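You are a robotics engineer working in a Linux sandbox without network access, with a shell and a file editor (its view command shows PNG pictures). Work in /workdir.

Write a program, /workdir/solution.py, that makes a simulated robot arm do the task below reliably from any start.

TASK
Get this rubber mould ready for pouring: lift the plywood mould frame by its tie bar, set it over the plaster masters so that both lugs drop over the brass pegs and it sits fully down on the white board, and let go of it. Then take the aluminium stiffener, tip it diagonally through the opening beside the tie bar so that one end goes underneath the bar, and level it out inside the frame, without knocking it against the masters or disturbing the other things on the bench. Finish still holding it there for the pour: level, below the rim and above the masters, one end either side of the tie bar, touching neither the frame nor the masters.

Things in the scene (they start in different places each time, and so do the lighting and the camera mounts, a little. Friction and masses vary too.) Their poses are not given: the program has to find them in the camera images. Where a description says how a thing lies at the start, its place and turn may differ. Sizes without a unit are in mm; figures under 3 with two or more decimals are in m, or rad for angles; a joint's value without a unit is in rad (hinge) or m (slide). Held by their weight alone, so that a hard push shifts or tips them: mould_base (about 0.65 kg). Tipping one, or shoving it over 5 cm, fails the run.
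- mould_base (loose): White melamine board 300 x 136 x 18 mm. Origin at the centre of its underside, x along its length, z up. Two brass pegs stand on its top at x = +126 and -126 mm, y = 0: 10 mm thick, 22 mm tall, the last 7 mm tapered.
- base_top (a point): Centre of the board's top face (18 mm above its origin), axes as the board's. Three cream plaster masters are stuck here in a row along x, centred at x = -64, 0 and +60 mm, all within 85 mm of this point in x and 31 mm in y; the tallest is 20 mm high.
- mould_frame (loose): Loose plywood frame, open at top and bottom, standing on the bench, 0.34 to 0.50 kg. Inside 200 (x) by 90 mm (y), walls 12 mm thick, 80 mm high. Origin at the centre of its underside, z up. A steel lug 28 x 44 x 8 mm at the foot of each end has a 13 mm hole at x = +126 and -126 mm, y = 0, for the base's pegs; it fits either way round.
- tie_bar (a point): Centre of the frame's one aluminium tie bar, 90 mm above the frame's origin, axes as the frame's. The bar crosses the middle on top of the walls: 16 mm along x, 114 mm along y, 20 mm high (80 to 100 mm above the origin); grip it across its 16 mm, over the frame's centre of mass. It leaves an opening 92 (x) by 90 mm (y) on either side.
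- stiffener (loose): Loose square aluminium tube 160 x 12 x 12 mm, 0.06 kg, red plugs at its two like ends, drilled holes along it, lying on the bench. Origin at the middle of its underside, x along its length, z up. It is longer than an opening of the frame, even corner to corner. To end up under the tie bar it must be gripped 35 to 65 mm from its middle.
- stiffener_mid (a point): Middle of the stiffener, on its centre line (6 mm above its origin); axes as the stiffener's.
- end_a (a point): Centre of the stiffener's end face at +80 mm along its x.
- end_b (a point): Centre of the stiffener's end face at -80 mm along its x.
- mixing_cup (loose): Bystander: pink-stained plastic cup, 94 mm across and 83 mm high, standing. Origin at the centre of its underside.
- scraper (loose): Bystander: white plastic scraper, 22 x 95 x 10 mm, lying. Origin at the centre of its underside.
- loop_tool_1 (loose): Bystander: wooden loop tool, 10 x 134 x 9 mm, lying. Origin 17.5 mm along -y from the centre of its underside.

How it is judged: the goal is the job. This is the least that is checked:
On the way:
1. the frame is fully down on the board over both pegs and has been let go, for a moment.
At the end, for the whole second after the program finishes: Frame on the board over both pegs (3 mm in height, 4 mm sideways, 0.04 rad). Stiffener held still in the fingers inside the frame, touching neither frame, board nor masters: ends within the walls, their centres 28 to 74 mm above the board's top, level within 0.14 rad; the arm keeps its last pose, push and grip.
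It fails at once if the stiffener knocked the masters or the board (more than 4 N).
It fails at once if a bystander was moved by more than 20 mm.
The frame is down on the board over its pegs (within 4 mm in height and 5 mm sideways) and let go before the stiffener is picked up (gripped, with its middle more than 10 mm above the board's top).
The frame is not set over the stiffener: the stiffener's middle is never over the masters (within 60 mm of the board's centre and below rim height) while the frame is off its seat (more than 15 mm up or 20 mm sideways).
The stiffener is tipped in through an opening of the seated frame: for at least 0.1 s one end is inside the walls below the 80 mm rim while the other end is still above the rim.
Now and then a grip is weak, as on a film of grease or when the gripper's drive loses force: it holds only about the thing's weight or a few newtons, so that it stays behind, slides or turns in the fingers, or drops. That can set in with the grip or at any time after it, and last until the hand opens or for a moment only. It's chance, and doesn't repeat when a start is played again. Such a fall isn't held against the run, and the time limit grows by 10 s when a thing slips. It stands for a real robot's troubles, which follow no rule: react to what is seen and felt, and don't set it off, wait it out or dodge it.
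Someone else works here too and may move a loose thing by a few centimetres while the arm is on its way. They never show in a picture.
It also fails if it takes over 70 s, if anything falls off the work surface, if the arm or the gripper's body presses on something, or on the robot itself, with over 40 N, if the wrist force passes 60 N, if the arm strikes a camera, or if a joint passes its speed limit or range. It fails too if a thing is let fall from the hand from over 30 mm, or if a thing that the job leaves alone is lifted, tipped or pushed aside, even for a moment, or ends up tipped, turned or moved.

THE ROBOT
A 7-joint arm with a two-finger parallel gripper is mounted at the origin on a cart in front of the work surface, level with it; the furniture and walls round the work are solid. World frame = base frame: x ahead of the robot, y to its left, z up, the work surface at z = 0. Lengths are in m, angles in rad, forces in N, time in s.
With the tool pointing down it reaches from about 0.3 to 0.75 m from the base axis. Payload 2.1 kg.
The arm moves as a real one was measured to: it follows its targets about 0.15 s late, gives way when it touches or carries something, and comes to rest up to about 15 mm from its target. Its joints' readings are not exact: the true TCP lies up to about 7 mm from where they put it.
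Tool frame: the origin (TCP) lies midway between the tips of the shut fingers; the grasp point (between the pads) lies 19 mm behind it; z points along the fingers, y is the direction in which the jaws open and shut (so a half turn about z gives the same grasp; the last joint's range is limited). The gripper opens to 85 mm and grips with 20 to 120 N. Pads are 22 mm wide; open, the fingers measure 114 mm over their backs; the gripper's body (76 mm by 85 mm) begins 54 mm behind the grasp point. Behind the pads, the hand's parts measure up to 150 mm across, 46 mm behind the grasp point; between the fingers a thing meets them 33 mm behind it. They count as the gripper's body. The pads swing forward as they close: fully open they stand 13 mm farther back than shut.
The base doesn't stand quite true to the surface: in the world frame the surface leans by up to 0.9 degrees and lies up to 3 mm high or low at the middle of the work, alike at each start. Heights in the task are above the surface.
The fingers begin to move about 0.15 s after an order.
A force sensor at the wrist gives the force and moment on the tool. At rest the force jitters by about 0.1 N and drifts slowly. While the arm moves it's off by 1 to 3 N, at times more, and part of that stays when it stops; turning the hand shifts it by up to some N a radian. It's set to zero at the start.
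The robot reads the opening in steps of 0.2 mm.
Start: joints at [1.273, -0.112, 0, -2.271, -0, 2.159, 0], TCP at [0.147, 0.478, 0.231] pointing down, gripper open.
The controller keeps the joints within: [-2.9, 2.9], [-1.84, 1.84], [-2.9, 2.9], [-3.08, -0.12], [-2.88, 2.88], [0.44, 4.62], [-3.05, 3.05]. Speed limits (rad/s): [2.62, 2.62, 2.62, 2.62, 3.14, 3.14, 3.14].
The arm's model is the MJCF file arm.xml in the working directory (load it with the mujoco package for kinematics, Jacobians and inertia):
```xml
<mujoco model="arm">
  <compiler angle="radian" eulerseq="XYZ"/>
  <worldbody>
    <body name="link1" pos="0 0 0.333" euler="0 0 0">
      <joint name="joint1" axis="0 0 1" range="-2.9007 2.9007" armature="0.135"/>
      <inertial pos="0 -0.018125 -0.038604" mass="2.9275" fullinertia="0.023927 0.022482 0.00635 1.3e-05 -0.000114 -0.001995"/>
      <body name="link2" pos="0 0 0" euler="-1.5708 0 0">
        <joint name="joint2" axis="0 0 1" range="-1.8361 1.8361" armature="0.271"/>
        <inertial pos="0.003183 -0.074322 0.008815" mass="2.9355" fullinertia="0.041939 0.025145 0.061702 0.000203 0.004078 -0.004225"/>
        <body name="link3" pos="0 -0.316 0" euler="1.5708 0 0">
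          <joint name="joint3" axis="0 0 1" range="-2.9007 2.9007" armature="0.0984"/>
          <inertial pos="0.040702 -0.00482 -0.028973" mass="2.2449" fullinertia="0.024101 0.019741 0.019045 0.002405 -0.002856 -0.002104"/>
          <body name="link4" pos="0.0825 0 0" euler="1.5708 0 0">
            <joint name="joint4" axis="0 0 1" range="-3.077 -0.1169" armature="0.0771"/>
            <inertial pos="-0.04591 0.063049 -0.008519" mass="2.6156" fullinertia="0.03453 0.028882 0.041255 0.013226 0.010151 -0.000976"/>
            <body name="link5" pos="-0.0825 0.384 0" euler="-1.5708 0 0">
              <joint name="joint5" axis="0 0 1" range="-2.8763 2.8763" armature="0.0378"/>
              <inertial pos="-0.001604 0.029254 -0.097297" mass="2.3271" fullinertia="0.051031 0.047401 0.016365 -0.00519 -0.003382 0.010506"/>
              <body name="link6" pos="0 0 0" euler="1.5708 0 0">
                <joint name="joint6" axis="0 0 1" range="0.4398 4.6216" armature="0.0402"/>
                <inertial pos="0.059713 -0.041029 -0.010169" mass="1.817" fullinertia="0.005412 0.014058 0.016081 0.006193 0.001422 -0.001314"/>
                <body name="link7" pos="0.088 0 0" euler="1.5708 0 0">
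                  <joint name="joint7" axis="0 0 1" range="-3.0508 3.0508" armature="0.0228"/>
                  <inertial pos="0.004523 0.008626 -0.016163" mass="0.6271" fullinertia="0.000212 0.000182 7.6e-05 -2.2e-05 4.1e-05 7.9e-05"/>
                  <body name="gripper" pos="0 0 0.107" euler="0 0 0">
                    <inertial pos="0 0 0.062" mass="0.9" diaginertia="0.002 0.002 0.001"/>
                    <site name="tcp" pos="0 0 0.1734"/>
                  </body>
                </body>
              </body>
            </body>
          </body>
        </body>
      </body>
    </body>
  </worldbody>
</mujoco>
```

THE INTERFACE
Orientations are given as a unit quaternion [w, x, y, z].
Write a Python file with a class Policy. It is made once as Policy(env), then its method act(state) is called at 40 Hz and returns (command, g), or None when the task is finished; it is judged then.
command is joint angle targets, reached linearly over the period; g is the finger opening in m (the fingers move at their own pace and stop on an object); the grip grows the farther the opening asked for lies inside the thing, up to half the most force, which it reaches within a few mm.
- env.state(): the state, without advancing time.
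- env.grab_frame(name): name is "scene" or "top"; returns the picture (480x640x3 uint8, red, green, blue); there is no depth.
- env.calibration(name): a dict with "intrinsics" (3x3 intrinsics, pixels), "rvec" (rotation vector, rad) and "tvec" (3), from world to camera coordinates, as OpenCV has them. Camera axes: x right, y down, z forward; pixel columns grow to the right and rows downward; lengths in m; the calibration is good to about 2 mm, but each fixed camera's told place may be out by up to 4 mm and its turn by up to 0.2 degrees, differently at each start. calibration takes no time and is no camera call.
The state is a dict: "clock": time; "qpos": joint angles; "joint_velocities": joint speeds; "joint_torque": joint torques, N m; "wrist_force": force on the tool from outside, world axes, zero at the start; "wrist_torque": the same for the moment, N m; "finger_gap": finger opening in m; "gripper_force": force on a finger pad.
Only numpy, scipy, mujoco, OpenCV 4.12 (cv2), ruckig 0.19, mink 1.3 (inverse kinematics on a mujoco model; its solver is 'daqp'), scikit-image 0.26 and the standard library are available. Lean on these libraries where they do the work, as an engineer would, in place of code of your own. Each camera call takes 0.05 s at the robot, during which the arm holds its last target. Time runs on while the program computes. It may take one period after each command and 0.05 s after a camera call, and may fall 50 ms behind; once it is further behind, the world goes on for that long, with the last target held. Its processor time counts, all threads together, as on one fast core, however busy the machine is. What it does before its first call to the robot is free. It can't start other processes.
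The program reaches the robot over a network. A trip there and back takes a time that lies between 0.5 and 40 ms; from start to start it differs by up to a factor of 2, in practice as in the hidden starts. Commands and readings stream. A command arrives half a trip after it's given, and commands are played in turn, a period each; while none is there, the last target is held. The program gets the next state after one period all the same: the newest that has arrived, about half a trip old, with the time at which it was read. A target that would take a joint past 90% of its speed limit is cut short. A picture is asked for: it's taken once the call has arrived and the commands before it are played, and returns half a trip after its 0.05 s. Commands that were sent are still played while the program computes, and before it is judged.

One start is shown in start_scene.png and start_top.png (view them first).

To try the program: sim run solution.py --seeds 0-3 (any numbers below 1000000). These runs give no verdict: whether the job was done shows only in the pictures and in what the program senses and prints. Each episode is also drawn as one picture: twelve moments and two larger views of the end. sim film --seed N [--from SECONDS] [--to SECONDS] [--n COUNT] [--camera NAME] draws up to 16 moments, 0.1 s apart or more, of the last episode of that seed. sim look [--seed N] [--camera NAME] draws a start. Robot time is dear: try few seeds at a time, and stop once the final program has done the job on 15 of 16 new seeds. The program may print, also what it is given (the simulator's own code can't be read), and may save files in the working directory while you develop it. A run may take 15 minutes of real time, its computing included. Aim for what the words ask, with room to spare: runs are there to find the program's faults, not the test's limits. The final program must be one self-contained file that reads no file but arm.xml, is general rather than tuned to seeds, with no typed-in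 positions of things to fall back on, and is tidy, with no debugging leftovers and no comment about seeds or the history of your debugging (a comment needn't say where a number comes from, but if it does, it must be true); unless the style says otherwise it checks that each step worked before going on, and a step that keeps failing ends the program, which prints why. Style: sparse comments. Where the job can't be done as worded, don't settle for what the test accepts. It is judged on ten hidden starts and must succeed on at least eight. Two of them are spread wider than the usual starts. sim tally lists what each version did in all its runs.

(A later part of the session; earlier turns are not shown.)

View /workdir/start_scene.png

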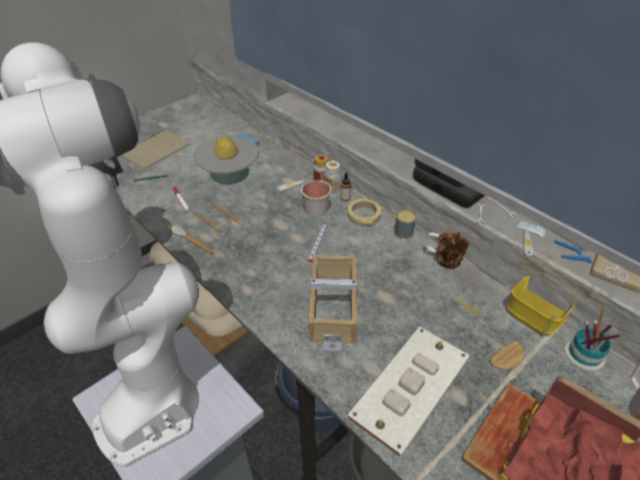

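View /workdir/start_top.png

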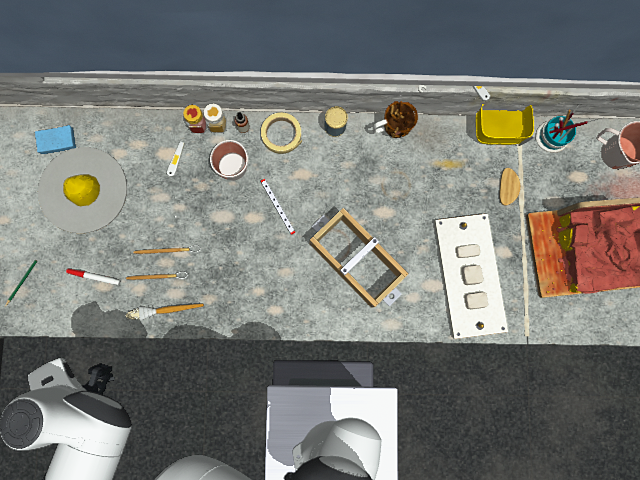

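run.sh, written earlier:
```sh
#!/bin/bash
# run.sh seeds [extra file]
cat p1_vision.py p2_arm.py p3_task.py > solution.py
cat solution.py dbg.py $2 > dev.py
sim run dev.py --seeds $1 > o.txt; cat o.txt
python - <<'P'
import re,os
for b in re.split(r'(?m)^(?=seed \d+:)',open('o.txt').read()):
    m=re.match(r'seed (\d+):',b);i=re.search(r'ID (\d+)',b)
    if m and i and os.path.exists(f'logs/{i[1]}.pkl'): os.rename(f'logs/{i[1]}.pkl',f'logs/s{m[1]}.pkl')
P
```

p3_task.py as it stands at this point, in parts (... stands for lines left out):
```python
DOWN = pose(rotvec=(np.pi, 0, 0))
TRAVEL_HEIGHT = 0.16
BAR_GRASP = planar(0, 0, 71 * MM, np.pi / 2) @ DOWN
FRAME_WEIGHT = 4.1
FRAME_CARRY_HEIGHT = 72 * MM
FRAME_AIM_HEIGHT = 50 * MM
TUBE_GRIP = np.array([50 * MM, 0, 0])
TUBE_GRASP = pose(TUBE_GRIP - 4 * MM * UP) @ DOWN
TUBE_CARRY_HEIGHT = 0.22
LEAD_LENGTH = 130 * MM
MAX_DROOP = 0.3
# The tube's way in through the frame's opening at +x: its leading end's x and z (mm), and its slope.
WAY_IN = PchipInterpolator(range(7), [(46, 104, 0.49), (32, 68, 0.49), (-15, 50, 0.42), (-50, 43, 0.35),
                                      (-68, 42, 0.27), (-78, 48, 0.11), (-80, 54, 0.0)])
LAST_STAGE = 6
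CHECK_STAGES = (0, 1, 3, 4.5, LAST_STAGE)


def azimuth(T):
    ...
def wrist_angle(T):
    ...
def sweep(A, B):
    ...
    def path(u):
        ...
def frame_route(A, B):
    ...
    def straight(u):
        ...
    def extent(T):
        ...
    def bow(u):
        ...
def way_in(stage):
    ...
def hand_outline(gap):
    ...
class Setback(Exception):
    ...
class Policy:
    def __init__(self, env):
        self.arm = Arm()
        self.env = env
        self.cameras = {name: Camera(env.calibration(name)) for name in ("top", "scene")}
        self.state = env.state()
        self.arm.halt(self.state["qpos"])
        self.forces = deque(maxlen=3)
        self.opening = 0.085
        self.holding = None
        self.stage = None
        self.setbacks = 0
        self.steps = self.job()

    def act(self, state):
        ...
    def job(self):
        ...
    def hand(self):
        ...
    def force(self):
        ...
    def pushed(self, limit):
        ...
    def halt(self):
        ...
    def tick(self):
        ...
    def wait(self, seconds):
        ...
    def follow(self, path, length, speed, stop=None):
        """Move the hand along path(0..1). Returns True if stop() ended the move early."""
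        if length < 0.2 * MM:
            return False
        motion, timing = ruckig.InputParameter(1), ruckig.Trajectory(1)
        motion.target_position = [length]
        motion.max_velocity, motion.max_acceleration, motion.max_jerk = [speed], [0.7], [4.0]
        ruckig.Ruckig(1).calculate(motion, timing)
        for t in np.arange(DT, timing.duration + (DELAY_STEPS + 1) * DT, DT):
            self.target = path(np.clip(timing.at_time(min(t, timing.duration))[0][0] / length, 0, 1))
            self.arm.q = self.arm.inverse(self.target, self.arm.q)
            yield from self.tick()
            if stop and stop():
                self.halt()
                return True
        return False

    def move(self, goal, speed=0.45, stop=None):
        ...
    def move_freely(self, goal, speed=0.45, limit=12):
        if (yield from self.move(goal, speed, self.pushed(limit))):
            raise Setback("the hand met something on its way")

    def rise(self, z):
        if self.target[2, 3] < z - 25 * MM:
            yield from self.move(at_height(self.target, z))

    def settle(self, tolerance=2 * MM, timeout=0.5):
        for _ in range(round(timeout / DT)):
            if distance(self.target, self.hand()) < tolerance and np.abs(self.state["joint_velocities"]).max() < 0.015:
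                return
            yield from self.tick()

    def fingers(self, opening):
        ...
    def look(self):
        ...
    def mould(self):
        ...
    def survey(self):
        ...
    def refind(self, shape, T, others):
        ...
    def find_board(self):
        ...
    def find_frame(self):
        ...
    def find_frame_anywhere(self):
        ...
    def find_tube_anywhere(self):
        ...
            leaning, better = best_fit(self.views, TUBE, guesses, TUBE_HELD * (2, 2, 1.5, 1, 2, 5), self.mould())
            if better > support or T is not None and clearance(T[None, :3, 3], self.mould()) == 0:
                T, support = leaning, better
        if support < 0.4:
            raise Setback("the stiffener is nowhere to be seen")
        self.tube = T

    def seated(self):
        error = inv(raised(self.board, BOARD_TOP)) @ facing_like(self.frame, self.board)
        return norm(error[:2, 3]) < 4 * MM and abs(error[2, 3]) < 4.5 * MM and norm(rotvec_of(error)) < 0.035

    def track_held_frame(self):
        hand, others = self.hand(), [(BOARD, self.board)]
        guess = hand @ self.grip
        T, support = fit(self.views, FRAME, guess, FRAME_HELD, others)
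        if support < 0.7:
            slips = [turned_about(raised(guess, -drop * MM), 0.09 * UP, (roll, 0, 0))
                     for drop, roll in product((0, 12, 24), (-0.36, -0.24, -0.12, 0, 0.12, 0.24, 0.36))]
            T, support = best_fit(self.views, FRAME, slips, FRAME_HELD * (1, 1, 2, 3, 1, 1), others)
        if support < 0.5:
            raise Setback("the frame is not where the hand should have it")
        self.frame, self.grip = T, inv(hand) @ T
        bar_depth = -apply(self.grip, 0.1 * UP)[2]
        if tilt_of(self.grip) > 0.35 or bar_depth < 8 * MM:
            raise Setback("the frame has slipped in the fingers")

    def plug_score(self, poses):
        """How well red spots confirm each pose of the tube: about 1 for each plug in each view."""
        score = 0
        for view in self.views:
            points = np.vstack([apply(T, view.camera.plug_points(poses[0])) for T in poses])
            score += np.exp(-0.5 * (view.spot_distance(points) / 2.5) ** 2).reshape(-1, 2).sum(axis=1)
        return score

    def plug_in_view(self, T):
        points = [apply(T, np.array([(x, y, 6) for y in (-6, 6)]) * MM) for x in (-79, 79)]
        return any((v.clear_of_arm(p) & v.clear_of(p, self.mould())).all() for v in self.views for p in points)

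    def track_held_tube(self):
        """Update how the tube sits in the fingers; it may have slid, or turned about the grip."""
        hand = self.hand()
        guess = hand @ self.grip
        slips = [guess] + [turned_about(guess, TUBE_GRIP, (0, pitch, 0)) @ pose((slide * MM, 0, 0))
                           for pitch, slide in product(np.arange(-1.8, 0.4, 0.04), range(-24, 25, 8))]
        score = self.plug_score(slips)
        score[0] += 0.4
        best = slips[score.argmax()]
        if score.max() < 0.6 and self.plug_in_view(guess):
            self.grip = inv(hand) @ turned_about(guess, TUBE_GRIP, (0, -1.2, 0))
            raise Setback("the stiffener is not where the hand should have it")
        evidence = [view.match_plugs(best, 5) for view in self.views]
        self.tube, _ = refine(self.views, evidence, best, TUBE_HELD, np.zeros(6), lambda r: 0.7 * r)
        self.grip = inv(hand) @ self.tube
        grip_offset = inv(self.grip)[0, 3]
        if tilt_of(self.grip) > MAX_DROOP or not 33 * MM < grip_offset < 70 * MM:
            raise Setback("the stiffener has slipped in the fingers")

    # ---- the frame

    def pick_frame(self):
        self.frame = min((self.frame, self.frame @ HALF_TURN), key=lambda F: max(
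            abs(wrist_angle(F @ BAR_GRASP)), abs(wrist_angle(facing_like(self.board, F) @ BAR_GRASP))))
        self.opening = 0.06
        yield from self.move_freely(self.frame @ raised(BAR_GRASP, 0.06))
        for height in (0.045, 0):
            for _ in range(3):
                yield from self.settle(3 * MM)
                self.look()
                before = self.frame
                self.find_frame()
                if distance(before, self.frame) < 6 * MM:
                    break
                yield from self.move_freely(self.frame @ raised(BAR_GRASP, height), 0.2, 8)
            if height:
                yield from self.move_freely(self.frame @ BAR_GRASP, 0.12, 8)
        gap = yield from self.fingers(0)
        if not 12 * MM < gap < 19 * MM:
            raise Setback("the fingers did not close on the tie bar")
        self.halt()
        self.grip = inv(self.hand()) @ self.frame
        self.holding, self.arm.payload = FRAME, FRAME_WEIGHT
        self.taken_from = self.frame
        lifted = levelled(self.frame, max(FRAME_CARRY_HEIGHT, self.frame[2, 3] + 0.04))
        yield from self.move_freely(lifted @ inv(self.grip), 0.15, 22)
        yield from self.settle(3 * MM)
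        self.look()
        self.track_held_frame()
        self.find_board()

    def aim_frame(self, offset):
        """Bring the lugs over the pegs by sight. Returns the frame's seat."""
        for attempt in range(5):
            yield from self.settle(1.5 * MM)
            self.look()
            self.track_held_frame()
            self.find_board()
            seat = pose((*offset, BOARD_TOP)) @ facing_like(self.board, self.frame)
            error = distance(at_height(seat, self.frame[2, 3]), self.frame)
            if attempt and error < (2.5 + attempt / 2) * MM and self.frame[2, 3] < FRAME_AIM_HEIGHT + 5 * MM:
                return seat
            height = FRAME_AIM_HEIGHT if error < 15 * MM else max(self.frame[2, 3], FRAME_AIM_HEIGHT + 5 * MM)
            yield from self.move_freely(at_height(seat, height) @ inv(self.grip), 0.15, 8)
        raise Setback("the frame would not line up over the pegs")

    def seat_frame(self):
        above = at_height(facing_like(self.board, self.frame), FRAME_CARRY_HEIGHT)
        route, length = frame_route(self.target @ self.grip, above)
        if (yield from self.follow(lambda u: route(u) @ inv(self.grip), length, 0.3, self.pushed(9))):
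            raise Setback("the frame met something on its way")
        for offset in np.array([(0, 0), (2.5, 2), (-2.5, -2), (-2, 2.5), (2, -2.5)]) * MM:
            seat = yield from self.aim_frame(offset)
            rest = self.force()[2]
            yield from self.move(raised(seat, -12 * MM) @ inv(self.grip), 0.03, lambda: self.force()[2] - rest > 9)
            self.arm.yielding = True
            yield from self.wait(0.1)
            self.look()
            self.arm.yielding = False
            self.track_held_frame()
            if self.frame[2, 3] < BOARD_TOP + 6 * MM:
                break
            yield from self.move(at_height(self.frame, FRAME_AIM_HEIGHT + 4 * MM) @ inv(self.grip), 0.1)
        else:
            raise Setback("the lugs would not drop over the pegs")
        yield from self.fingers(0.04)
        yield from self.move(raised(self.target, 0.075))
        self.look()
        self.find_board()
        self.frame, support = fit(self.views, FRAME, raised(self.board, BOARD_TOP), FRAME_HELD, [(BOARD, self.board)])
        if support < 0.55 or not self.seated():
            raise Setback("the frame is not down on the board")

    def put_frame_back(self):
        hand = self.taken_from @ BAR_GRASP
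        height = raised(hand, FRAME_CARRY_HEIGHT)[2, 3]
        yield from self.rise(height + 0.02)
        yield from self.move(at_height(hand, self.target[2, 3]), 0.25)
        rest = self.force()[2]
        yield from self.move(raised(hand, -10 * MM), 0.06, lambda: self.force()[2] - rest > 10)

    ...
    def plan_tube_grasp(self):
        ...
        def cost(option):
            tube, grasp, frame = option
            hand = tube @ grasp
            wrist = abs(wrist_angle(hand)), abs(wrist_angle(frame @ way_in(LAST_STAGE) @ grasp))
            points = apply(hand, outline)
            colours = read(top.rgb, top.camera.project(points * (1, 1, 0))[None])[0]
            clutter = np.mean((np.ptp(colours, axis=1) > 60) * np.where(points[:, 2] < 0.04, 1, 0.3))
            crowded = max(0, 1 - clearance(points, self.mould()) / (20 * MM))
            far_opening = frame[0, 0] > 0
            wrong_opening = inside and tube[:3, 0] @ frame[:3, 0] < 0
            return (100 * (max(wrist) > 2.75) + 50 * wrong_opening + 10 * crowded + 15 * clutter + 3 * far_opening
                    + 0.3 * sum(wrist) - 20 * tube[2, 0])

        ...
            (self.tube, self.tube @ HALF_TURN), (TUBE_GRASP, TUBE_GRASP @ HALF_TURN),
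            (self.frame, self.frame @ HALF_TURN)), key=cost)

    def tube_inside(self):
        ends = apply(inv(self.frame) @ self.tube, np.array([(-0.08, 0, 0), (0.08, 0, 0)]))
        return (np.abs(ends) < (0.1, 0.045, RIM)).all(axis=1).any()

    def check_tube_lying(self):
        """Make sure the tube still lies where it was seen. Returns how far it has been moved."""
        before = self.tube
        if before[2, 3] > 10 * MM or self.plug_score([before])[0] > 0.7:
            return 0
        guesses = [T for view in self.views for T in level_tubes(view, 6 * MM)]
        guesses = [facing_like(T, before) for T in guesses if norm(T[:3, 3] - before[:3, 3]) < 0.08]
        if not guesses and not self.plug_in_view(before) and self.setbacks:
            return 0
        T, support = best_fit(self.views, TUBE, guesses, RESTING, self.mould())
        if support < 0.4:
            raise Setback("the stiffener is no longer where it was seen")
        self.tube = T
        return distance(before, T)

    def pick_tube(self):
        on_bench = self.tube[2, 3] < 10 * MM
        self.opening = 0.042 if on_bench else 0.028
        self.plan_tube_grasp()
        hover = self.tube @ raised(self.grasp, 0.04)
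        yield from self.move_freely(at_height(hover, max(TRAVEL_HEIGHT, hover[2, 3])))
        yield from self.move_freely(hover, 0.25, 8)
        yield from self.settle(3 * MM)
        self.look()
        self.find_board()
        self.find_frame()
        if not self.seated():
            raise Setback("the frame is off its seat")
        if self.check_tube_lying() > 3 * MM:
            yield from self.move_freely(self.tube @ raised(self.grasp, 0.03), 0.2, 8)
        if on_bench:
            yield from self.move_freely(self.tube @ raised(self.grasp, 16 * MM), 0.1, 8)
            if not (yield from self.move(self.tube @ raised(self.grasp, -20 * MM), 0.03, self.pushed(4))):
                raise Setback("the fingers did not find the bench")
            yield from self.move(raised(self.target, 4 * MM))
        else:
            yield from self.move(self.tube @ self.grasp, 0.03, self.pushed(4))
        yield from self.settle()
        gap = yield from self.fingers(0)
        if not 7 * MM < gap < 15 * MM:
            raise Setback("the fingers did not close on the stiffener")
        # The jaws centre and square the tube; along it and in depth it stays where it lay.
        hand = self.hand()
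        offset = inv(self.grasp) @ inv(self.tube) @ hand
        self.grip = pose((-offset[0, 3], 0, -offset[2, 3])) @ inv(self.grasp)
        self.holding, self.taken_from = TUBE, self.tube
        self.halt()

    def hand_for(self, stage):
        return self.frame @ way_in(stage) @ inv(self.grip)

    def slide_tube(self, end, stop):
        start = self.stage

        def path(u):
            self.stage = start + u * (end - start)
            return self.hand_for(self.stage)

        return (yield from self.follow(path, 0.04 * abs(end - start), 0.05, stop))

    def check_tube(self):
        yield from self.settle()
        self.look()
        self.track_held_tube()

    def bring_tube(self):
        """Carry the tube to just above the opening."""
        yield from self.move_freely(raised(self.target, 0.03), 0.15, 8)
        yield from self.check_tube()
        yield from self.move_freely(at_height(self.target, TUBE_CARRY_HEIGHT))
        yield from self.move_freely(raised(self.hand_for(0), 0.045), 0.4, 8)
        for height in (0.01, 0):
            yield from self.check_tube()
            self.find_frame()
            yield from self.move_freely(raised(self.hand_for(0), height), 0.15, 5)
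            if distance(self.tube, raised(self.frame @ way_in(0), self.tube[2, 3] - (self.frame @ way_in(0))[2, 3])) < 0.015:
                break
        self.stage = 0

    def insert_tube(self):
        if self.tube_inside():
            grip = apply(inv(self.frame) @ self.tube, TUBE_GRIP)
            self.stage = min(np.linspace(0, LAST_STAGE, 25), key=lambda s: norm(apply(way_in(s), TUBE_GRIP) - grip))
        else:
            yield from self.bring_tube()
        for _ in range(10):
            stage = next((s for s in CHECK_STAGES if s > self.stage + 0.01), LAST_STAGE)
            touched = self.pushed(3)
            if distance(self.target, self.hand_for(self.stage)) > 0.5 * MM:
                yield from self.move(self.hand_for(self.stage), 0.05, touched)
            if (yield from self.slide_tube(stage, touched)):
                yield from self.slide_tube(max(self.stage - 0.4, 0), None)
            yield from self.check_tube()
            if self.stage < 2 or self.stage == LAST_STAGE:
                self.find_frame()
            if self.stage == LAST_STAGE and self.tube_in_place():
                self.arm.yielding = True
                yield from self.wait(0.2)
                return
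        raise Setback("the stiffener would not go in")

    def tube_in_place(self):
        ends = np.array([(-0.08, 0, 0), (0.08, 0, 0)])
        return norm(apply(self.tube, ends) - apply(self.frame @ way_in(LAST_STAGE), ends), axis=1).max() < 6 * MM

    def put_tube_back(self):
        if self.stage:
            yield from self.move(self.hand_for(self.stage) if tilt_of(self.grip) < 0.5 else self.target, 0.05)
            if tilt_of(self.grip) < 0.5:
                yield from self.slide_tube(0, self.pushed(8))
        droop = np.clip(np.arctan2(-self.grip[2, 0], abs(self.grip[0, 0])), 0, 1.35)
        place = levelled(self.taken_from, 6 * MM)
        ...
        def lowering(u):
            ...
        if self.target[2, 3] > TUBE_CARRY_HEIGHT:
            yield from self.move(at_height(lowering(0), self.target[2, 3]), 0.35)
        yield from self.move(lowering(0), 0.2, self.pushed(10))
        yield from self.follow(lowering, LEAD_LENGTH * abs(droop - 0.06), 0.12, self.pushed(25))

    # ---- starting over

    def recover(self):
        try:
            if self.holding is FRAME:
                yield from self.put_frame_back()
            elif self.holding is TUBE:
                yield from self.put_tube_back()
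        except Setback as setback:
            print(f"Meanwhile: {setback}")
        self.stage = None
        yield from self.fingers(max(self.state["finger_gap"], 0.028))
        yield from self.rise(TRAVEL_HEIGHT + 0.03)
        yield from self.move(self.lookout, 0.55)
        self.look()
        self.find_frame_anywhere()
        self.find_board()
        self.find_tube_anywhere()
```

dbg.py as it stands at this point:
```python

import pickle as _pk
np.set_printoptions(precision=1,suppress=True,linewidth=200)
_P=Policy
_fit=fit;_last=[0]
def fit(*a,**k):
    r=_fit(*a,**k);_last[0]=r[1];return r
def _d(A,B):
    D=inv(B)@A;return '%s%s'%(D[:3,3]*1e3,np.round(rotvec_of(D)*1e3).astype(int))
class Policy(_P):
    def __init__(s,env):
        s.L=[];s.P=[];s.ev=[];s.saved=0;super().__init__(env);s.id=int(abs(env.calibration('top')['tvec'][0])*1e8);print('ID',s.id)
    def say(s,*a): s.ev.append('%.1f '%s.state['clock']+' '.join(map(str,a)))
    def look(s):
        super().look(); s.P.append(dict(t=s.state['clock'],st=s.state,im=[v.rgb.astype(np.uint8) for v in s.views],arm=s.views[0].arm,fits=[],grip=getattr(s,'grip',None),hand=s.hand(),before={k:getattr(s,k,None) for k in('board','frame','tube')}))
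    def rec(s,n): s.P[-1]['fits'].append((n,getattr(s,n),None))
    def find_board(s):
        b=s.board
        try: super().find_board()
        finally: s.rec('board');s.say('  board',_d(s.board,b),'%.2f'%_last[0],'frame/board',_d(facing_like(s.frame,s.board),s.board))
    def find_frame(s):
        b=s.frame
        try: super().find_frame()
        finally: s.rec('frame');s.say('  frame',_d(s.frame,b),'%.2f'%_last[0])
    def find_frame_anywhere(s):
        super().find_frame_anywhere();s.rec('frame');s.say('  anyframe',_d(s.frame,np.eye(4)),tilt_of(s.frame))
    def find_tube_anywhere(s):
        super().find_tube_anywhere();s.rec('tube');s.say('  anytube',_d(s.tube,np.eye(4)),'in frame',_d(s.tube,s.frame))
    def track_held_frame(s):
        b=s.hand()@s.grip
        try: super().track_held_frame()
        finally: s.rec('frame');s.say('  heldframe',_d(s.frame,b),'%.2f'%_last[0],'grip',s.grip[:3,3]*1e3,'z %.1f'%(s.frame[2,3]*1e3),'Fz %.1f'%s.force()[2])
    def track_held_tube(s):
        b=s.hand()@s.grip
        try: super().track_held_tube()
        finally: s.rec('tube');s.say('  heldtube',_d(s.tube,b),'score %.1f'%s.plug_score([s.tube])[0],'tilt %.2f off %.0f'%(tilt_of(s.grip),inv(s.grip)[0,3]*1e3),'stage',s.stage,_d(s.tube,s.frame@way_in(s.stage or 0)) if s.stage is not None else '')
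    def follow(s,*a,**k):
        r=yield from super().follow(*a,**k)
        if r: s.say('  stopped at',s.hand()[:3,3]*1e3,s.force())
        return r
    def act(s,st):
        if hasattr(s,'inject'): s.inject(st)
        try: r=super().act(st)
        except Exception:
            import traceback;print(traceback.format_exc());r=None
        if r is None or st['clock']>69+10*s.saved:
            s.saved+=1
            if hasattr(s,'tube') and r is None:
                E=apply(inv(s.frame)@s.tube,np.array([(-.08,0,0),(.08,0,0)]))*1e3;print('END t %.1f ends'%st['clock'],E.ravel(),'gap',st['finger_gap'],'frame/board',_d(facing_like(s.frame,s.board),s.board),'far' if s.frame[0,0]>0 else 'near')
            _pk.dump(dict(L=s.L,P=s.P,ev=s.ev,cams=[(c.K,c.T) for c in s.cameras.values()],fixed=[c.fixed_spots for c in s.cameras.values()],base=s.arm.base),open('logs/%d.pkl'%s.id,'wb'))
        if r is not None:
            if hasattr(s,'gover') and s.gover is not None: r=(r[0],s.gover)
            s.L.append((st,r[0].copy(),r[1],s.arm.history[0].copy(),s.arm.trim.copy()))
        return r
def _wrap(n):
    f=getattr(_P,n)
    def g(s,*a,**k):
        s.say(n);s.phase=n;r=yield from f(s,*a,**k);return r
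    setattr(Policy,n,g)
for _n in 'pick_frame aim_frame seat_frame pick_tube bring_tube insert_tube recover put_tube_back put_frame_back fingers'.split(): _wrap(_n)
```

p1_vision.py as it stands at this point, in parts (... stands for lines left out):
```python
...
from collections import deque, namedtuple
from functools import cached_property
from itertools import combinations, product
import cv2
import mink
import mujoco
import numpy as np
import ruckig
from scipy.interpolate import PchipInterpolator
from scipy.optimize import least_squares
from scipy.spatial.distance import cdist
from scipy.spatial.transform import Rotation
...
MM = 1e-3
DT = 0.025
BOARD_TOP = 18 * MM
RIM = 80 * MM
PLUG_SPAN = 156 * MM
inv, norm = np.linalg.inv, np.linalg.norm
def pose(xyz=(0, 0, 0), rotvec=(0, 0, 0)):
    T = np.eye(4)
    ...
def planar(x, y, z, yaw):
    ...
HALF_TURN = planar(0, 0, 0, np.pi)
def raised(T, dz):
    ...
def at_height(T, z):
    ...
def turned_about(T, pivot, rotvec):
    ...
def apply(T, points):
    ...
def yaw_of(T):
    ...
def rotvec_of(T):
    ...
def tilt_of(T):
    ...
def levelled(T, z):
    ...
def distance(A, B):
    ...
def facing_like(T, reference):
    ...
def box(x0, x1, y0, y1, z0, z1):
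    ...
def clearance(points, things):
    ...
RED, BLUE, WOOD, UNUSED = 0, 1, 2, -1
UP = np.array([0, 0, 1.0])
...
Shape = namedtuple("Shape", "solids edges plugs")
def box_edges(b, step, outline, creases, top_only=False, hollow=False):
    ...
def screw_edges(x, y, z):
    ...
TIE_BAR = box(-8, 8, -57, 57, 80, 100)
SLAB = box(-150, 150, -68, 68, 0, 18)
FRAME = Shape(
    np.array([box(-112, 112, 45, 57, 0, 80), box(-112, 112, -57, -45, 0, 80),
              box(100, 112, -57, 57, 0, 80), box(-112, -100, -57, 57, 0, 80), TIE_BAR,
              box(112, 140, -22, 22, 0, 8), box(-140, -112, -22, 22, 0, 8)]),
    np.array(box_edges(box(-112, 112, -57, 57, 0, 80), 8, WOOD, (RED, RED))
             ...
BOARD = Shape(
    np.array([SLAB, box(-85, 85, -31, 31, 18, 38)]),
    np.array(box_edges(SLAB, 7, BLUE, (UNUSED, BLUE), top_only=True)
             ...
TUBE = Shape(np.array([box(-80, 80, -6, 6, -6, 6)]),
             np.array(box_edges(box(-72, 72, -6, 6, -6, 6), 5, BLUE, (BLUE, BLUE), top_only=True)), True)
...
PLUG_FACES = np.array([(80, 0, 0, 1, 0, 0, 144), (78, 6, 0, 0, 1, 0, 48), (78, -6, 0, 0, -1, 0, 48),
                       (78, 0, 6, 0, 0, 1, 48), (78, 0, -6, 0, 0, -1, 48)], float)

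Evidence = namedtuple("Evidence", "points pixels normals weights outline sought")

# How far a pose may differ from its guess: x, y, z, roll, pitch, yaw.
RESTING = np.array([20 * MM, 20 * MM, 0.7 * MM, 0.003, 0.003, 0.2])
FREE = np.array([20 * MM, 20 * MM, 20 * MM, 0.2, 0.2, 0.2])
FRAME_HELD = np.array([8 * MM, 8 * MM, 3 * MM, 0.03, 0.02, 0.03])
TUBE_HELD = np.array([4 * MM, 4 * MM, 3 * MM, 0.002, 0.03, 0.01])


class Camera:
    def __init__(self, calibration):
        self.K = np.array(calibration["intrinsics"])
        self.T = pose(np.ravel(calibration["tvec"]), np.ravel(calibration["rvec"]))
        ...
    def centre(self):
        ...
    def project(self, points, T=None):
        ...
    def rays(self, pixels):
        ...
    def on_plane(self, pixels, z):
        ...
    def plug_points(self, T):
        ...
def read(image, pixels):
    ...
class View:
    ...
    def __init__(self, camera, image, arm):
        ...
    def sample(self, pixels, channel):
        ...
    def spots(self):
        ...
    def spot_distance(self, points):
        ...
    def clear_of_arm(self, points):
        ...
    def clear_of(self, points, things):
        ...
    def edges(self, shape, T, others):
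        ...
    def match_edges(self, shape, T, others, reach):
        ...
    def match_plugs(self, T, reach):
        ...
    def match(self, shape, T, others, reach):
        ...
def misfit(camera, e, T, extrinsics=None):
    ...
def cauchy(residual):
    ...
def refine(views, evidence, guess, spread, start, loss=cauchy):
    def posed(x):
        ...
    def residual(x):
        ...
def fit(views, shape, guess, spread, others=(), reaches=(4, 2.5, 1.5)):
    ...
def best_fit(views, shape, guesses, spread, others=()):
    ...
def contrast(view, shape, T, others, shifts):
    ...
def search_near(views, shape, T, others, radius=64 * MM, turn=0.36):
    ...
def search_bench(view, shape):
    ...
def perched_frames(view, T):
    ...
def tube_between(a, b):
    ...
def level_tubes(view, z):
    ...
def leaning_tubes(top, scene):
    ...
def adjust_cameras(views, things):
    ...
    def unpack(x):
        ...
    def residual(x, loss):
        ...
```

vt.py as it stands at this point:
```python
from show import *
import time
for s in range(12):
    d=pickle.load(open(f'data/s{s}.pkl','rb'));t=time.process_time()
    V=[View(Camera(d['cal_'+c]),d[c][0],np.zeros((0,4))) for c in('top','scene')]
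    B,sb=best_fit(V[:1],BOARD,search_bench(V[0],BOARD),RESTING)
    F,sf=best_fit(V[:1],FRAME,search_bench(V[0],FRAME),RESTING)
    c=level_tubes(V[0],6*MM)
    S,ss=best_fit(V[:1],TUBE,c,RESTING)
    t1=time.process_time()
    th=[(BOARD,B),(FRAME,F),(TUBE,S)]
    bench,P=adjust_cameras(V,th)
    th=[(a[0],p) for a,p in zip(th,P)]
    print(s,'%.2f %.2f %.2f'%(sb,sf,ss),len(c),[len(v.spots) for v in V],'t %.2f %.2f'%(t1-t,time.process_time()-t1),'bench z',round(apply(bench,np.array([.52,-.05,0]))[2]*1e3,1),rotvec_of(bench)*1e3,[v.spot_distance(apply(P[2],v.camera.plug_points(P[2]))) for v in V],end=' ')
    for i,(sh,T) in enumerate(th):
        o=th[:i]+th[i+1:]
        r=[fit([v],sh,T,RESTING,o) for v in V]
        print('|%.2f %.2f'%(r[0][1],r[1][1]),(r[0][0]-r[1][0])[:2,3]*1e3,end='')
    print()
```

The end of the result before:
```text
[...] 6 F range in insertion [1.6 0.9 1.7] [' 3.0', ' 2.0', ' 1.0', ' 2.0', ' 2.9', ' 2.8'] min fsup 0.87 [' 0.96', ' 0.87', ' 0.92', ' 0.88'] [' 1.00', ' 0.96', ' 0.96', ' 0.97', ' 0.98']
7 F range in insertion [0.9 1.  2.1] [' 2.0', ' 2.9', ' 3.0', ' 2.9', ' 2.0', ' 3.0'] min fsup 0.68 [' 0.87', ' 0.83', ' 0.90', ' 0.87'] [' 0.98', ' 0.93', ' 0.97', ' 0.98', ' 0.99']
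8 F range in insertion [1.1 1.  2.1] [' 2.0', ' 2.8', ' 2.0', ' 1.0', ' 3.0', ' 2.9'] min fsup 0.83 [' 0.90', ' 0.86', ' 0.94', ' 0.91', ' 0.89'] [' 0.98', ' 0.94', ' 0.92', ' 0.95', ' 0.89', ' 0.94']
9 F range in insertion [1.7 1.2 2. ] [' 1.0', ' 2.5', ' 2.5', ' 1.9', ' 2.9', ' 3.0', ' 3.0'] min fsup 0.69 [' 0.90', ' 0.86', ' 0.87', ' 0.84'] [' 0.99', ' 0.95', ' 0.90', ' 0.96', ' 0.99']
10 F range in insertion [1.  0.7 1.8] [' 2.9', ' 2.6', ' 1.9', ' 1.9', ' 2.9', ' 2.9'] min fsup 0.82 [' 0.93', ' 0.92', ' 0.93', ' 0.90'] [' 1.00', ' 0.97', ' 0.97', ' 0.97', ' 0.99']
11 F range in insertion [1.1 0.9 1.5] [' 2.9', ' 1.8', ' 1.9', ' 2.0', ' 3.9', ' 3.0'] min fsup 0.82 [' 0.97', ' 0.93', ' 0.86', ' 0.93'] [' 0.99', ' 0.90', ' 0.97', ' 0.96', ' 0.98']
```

```bash
cd /workdir; python - <<'E'
import pickle,numpy as np
np.set_printoptions(precision=2,suppress=True,linewidth=200)
L=pickle.load(open('logs/s9.pkl','rb'))['L'];p=None
for l in L:
    s=l[0];k=(round(s['finger_gap']*1e3,1),round(s['gripper_force']/3)*3)
    if s['clock']>22 and k!=p: print('%.2f'%s['clock'],k,s['wrist_force'],s['wrist_torque'])
    p=k
E
python show.py n 9:19.5,23.9,27.8,39.5; sim tally
```

View /workdir/z.png

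```text
22.36 (41.5, 0) [ 0.03 -0.38 -0.06] [ 0.03 -0.    0.01]
22.38 (38.4, 0) [-0.48 -0.49 -0.51] [0.   0.03 0.  ]
22.41 (34.9, 0) [-0.27 -0.11 -0.17] [0.01 0.03 0.01]
22.43 (31.2, 0) [-0.05 -0.4  -0.24] [0.01 0.02 0.01]
22.46 (27.5, 0) [-0.13 -0.41 -0.37] [0.01 0.02 0.01]
22.48 (23.7, 0) [-0.27 -0.46 -0.2 ] [0.01 0.02 0.01]
22.51 (20.0, 0) [-0.14 -0.46 -0.4 ] [0.01 0.03 0.  ]
22.53 (16.2, 0) [-0.04 -0.42 -0.09] [-0.03 -0.02  0.01]
22.56 (12.5, 0) [ 0.36 -0.72 -0.22] [-0.15 -0.16 -0.02]
22.58 (9.8, 63) [ 0.8  -0.23  0.64] [ 0.   -0.05  0.  ]
23.61 (11.1, 27) [-0.09 -0.4  -0.42] [-0.    0.04  0.01]
23.63 (11.5, 15) [-0.23 -0.4  -0.58] [ 0.01  0.02 -0.  ]
23.66 (11.7, 6) [-0.21 -0.23 -0.45] [ 0.01 -0.    0.01]
24.37 (8.9, 63) [-0.64 -0.87 -2.53] [-0.06  0.1   0.01]
24.39 (8.9, 60) [-0.05 -0.44 -2.13] [-0.01  0.05  0.01]
version 1, grab.py: 2 runs, on seeds 0-1; peak wrist force 0 N, highest fall 0 mm, largest shift of a thing to be left alone 0 mm
version 2, grab.py: 10 runs, on seeds 2-11; peak wrist force 0 N, highest fall 0 mm, largest shift of a thing to be left alone 0 mm
version 3, x1.py: 1 runs, on seeds 2; peak wrist force 6 N, highest fall 0 mm, largest shift of a thing to be left alone 0 mm
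version 4, dev.py: 1 runs, on seeds 2; peak wrist force 12 N, highest fall 2 mm, largest shift of a thing to be left alone 0 mm
version 5, dev.py: 1 runs, on seeds 3; peak wrist force 12 N, highest fall 0 mm, largest shift of a thing to be left alone 0 mm
version 6, dev.py: 12 runs, on seeds 0-11; peak wrist force 16 N, highest fall 0 mm, largest shift of a thing to be left alone 0 mm
The program as it stands hasn't run.
```

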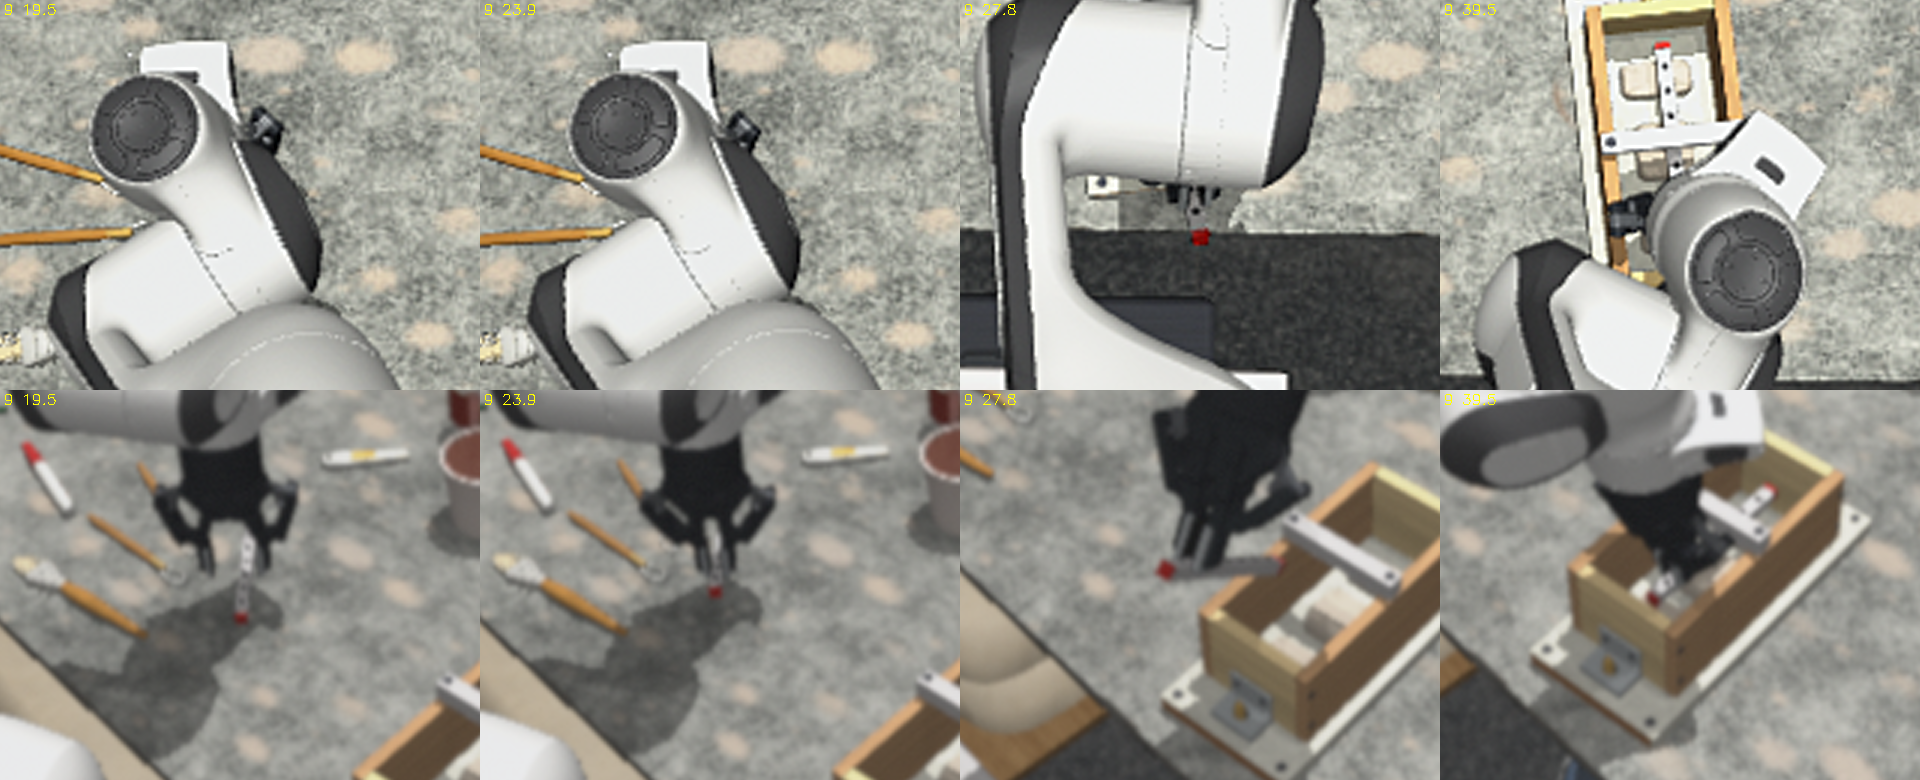

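```bash
cd /workdir; python - <<'E'
s=open('p3_task.py').read()
def rep(a,b):
    global s
    assert s.count(a)==1,a
    s=s.replace(a,b)
def repdef(name,new):
    global s
    a=s.index('    def %s('%name);b=min(x for x in (s.find('\n    def ',a+5),s.find('\n    # ----',a+5),len(s)) if x>0)
    s=s[:a]+new.strip('\n')+'\n'+s[b:]
rep("[speed], [0.7], [4.0]","[speed], [0.9], [6.0]")
rep("MAX_DROOP = 0.3\n","MAX_DROOP = 0.28\nFIRM_GRIP = 30\nTUBE_ENDS = np.array([(-80, 0, 0), (80, 0, 0)]) * MM\n")
rep("        self.setbacks = 0\n","        self.setbacks = 0\n        self.recovering = False\n")
repdef('tick','''
    def weak_grip(self):
        return self.state["gripper_force"] < FIRM_GRIP

    def tick(self):
        yield
        if self.holding and self.state["finger_gap"] < 5 * MM:
            self.halt()
            self.holding, self.arm.payload = None, 0
            raise Setback("what was held slipped out of the fingers")
        if self.holding is TUBE and self.weak_grip() and not self.recovering:
            self.halt()
            raise Setback("the grip on the stiffener is weak")
''')
rep("def settle(self, tolerance=2 * MM, timeout=0.5)","def settle(self, tolerance=2.5 * MM, timeout=0.3)")
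rep("self.settle(1.5 * MM)","self.settle(1.5 * MM, 0.5)")
s=s.replace("self.settle(3 * MM)","self.settle()")
repdef('plug_score','''
    def plug_score(self, poses):
        """How well each pose of the tube agrees with the red spots: up to 1 for each plug in each view."""
        score = 0
        for view in self.views:
            plugs = view.camera.plug_points(poses[0])
            points = np.vstack([apply(T, plugs) for T in poses])
            match = np.exp(-0.5 * (view.spot_distance(points) / 2.5) ** 2)
            in_view = view.clear_of_arm(points) & view.clear_of(points, self.mould())
            score += (match - 0.25 * in_view * (1 - match)).reshape(-1, 2).sum(axis=1)
        return score
''')
repdef('plug_in_view','''
    def plug_in_view(self, T):
        plugs = [apply(T, np.array([(x, -6, 6), (x, 6, 6)]) * MM) for x in (-79, 79)]
        return any((v.clear_of_arm(p) & v.clear_of(p, self.mould())).all() for v in self.views for p in plugs)
''')
repdef('track_held_tube','''
    def track_held_tube(self):
        """Update how the tube sits in the fingers. Returns False if it should be in view but is not."""
        hand = self.hand()
        guess = hand @ self.grip
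        slips = np.array([(0, 0), *product(np.arange(-1.8, 0.4, 0.04), np.arange(-24, 25, 8) * MM)])
        poses = [turned_about(guess, TUBE_GRIP, (0, pitch, 0)) @ pose((slide, 0, 0)) for pitch, slide in slips]
        score = self.plug_score(poses) - np.abs(slips) @ (0.1, 8)
        score[0] += 0.3
        if score.max() < 0.2 and self.plug_in_view(guess):
            return False
        best = poses[score.argmax()]
        evidence = [view.match_plugs(best, 5) for view in self.views]
        self.tube, _ = refine(self.views, evidence, best, TUBE_HELD, np.zeros(6), lambda r: 0.7 * r)
        self.grip = inv(hand) @ self.tube
        return True
''')
repdef('seated','''
    def seated(self):
        error = inv(raised(self.board, BOARD_TOP)) @ facing_like(self.frame, self.board)
        return norm(error[:2, 3]) < 4 * MM and abs(error[2, 3]) < 4 * MM and norm(rotvec_of(error)) < 0.035

    def check_seated(self):
        self.find_board()
        seat = raised(facing_like(self.board, self.frame), BOARD_TOP)
        self.frame, support = fit(self.views, FRAME, seat, FRAME_SEATED, [(BOARD, self.board)])
        if support < 0.55 or not self.seated():
            raise Setback("the frame is not down on the board")
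        self.frame = levelled(self.frame, BOARD_TOP)
''')
rep('''        self.track_held_frame()
        self.find_board()

    def aim''','''        self.track_held_frame()
        if self.weak_grip():
            raise Setback("the grip on the frame is weak")
        self.find_board()

    def aim''')
a=s.index("        yield from self.move(raised(self.target, 0.075))");b=s.index("    def put_frame_back")
s=s[:a]+"        yield from self.move(raised(self.target, 0.075))\n        self.frame = seat\n\n"+s[b:]
rep('''        self.find_board()
        self.find_frame()
        if not self.seated():
            raise Setback("the frame is off its seat")
''','''        self.check_seated()
''')
rep('''            far_opening = frame[0, 0] > 0
''','''            far_opening = frame[0, 0] > 0
            out_of_reach = norm((frame @ way_in(0) @ grasp)[:2, 3]) > 0.79
''')
rep('''            return (100 * (max(wrist) > 2.75) + 50 * wrong_opening + 10 * crowded + 15 * clutter + 3 * far_opening
                    + 0.3 * sum(wrist) - 20 * tube[2, 0])''','''            return (100 * (max(wrist) > 2.75) + 50 * wrong_opening + 20 * out_of_reach + 10 * crowded
                    + 15 * clutter + 3 * far_opening + 0.3 * sum(wrist) - 20 * tube[2, 0])''')
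rep("np.array([(-0.08, 0, 0), (0.08, 0, 0)]))\n        return (np.abs","TUBE_ENDS)\n        return (np.abs")
rep("self.plug_score([before])[0] > 0.7","self.plug_score([before])[0] > 0.6")
repdef('slide_tube','''
    def slide_tube(self, end, stop=None):
        start = self.stage

        def path(u):
            self.stage = start + u * (end - start)
            return self.hand_for(self.stage)

        return (yield from self.follow(path, 0.04 * abs(end - start), 0.06, stop))
''')
repdef('check_tube','''
    def check_tube(self, droop=MAX_DROOP):
        yield from self.settle()
        self.look()
        if not self.track_held_tube():
            raise Setback("the stiffener is not where the hand should have it")
        if tilt_of(self.grip) > droop or not 33 * MM < inv(self.grip)[0, 3] < 70 * MM:
            raise Setback("the stiffener has slipped in the fingers")
''')
repdef('bring_tube','''
    def bring_tube(self):
        """Carry the tube to the start of its way in."""
        yield from self.move_freely(raised(self.target, 0.04), 0.15, 8)
        yield from self.check_tube(droop=0.12)
        yield from self.move_freely(at_height(self.target, TUBE_CARRY_HEIGHT))
        for _ in range(3):
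            yield from self.move_freely(raised(self.hand_for(0), 0.045), 0.45, 9)
            yield from self.check_tube()
            self.find_frame()
            if distance(self.target, raised(self.hand_for(0), 0.045)) < 0.02:
                break
        yield from self.move_freely(self.hand_for(0), 0.15, 5)
        self.stage = 0
''')
repdef('insert_tube','''
    def disturbed(self):
        """A test for a touch, or for the tube shifting between the fingers."""
        touched, gap = self.pushed(3), self.state["finger_gap"]
        return lambda: touched() or abs(self.state["finger_gap"] - gap) > 0.6 * MM

    def insert_tube(self):
        if self.tube_inside():
            grip = apply(inv(self.frame) @ self.tube, TUBE_GRIP)
            self.stage = min(np.linspace(0, LAST_STAGE, 25), key=lambda s: norm(apply(way_in(s), TUBE_GRIP) - grip))
            yield from self.move(raised(self.target, 6 * MM), 0.05)
        else:
            yield from self.bring_tube()
        for _ in range(9):
            stage = next((s for s in CHECK_STAGES if s > self.stage + 0.01), LAST_STAGE)
            yield from self.move(self.hand_for(self.stage), 0.05, self.disturbed())
            if (yield from self.slide_tube(stage, self.disturbed())):
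                yield from self.move(self.hand_for(max(self.stage - 0.3, 0)), 0.05)
                self.stage = max(self.stage - 0.3, 0)
            yield from self.check_tube()
            if self.stage < 2:
                self.find_frame()
            if self.stage > LAST_STAGE - 0.01 and self.tube_in_place():
                self.arm.yielding = True
                yield from self.wait(0.1)
                return
        raise Setback("the stiffener would not go in")
''')
repdef('tube_in_place','''
    def tube_in_place(self):
        self.find_frame()
        wanted = apply(self.frame @ way_in(LAST_STAGE), TUBE_ENDS)
        return norm(apply(self.tube, TUBE_ENDS) - wanted, axis=1).max() < 7 * MM
''')
repdef('put_tube_back','''
    def droop(self):
        """How far the tube's long end has sunk in the fingers; one that can't be seen is taken to hang."""
        self.look()
        if not self.track_held_tube():
            return 1.2
        return np.clip(np.arctan2(-self.grip[2, 0], abs(self.grip[0, 0])), 0, 1.35)

    def put_tube_back(self):
        if self.stage is not None:
            grip = self.grip
            if self.droop() > 0.5:
                self.grip = grip
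            yield from self.move(self.hand_for(self.stage), 0.06)
            yield from self.slide_tube(0, self.pushed(10))
        place = self.tube_place @ self.grasp
        away = norm(self.target[:2, 3] - place[:2, 3]) > 0.02
        if away:
            yield from self.rise(TUBE_CARRY_HEIGHT + 0.04)
            yield from self.move(at_height(place, self.target[2, 3]), 0.4)
        start = min(self.droop() + self.weak_grip(), np.arcsin(min(self.target[2, 3] / LEAD_LENGTH, 0.97)))

        def lowering(u):
            """The hand swings about the long end, which comes to rest where it lay before."""
            angle = start + u * (0.04 - start)
            return pose(self.tube_place[:3, :3] @ (np.cos(angle) - 1, 0, np.sin(angle)) * LEAD_LENGTH) @ place

        yield from self.move(lowering(0), 0.25, self.pushed(10))
        yield from self.follow(lowering, LEAD_LENGTH * abs(start - 0.04), 0.15, self.pushed(25))
''')
rep("self.holding, self.taken_from = TUBE, self.tube","self.holding = TUBE\n        if on_bench:\n            self.tube_place = self.tube")
s=s.replace("self.taken_from","self.frame_place")
rep("        self.holding, self.arm.payload = FRAME, FRAME_WEIGHT\n        self.frame_place = self.frame\n","        self.holding, self.arm.payload, self.frame_place = FRAME, FRAME_WEIGHT, self.frame\n")
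rep('''    def recover(self):
        try:''','''    def recover(self):
        """Set down whatever is still held, draw back out of the cameras' way and find everything anew."""
        self.recovering, self.arm.yielding = True, False
        try:''')
rep("        self.stage = None\n        yield from self.fingers(max(self.state[\"finger_gap\"], 0.028))","        self.stage, self.recovering = None, False\n        yield from self.fingers(max(self.opening, 0.028))")
open('p3_task.py','w').write(s)
s=open('p1_vision.py').read()
rep("TUBE_HELD =","FRAME_SEATED = np.array([8 * MM, 8 * MM, 5 * MM, 0.005, 0.04, 0.03])\nTUBE_HELD =")
open('p1_vision.py','w').write(s)
s=open('dbg.py').read()
rep("try: super().track_held_tube()","try: return super().track_held_tube()")
rep("    def follow(","""    def check_seated(s):
        try: super().check_seated()
        finally: s.rec('frame');s.say('  seated?',_d(facing_like(s.frame,s.board),s.board),'%.2f'%_last[0])
    def follow(""")
open('dbg.py','w').write(s)
E
cat > inj.py <<'E'

# test wrapper: fakes faults through the finger command, or by spoiling the program's beliefs
_PLAN=dict(PLAN_HERE)
def _inject(s,st):
    kind=_PLAN.get(s.id)
    if not kind: return
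    ph=getattr(s,'phase','');t=st['clock'];d=s.__dict__
    if ph!=d.get('ph0'): s.ph0=ph;s.t0=t
    what,where,when,dur=kind
    if 'fired' not in d:
        go=(s.stage is not None and s.stage>=when) if where=='stage' else (ph==where and t-s.t0>=when)
        if go:
            s.fired=t;print('INJECT',kind,'%.1f'%t);s.say('INJECT')
            if what=='tube': s.tube=planar(.018,.02,0,0)@s.tube@planar(0,0,0,.1)
            elif what=='board': s.board=planar(.025,-.012,0,0)@s.board@planar(0,0,0,.06)
            else: s.gover=what
    elif d.get('gover') is not None and (t-s.fired>dur or s.opening>0): s.gover=None
Policy.inject=_inject
E
cat > inj.sh <<'E'
#!/bin/bash
# inj.sh "seed:(what,where,when,dur), ..."
S=$(python - "$1" <<'P'
import sys,pickle
p=eval('{'+sys.argv[1]+'}')
ids={int(abs(pickle.load(open(f'data/s{s}.pkl','rb'))['cal_top']['tvec'][0])*1e8):v for s,v in p.items()}
open('ex.py','w').write(open('inj.py').read().replace('PLAN_HERE',repr(ids)));print(','.join(map(str,p)))
P
)
./run.sh $S ex.py
E
chmod +x inj.sh; ./inj.sh "0:(.0119,'stage',4.8,99), 1:(.0119,'bring_tube',3.0,99), 4:(.02,'seat_frame',1.1,.4), 5:(.02,'stage',5.9,.4)"
```

```text
seed 0: ran (83.53 s, 0.68 s of it while the program computed)
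  peaks (forces smoothed over 0.04 s; joint_speed as a share of its limit): {'wrist_N': 10.44, 'joint_speed': 0.68}
  printed:
    ID 8409147
    Trying again: the grip on the stiffener is weak
    INJECT (0.0119, 'stage', 4.8, 99) 39.3
    Trying again: the grip on the stiffener is weak
    Trying again: the grip on the stiffener is weak
    Done: the frame is seated and the stiffener is held level inside it.
    END t 82.0 ends [-78.3   3.   53.2  81.7   1.9  53.8] gap 0.009828 frame/board [-1.9  0.1 18.5][-1  1 -3] near
seed 1: ran (52.22 s, 0.65 s of it while the program computed)
  peaks (forces smoothed over 0.04 s; joint_speed as a share of its limit): {'wrist_N': 16.36, 'joint_speed': 0.45}
  printed:
    ID 7654873
    INJECT (0.0119, 'bring_tube', 3.0, 99) 21.9
    Trying again: the grip on the stiffener is weak
    Done: the frame is seated and the stiffener is held level inside it.
    END t 50.9 ends [-78.1   1.6  53.3  81.9   1.5  55.6] gap 0.009984 frame/board [-0.5 -0.7 17.8][3 0 2] near
seed 4: ran (31.63 s, 0.67 s of it while the program computed)
  peaks (forces smoothed over 0.04 s; joint_speed as a share of its limit): {'wrist_N': 14.64, 'joint_speed': 0.4}
  printed:
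    ID 8074702
    INJECT (0.02, 'seat_frame', 1.1, 0.4) 6.8
    Trying again: what was held slipped out of the fingers
    Done: the frame is seated and the stiffener is held level inside it.
    END t 30.3 ends [-79.3   2.1  54.2  80.7   2.1  54. ] gap 0.009984 frame/board [ 0.5  2.1 18.7][ 0  2 -2] near
seed 5: ran (58.88 s, 2.76 s of it while the program computed)
  peaks (forces smoothed over 0.04 s; joint_speed as a share of its limit): {'wrist_N': 51.52, 'joint_speed': 0.48}
  printed:
    ID 8074187
    INJECT (0.02, 'stage', 5.9, 0.4) 29.0
    Trying again: the grip on the stiffener is weak
    Meanwhile: what was held slipped out of the fingers
    Trying again: the fingers did not close on the stiffener
    Trying again: the hand met something on its way
    Trying again: the hand met something on its way
    Giving up: the hand met something on its way
    END t 57.5 ends [-69.2  19.   25.6  81.3 -35.2  28. ] gap 0.02808 frame/board [-2.5 -0.4 17.6][-14   5  -9] near
seed 0 drawn, picture: /workdir/pics/film_31_0.png
seed 1 drawn, picture: /workdir/pics/film_31_1.png
seed 4 drawn, picture: /workdir/pics/film_31_4.png
seed 5 drawn, picture: /workdir/pics/film_31_5.png
4 run
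```

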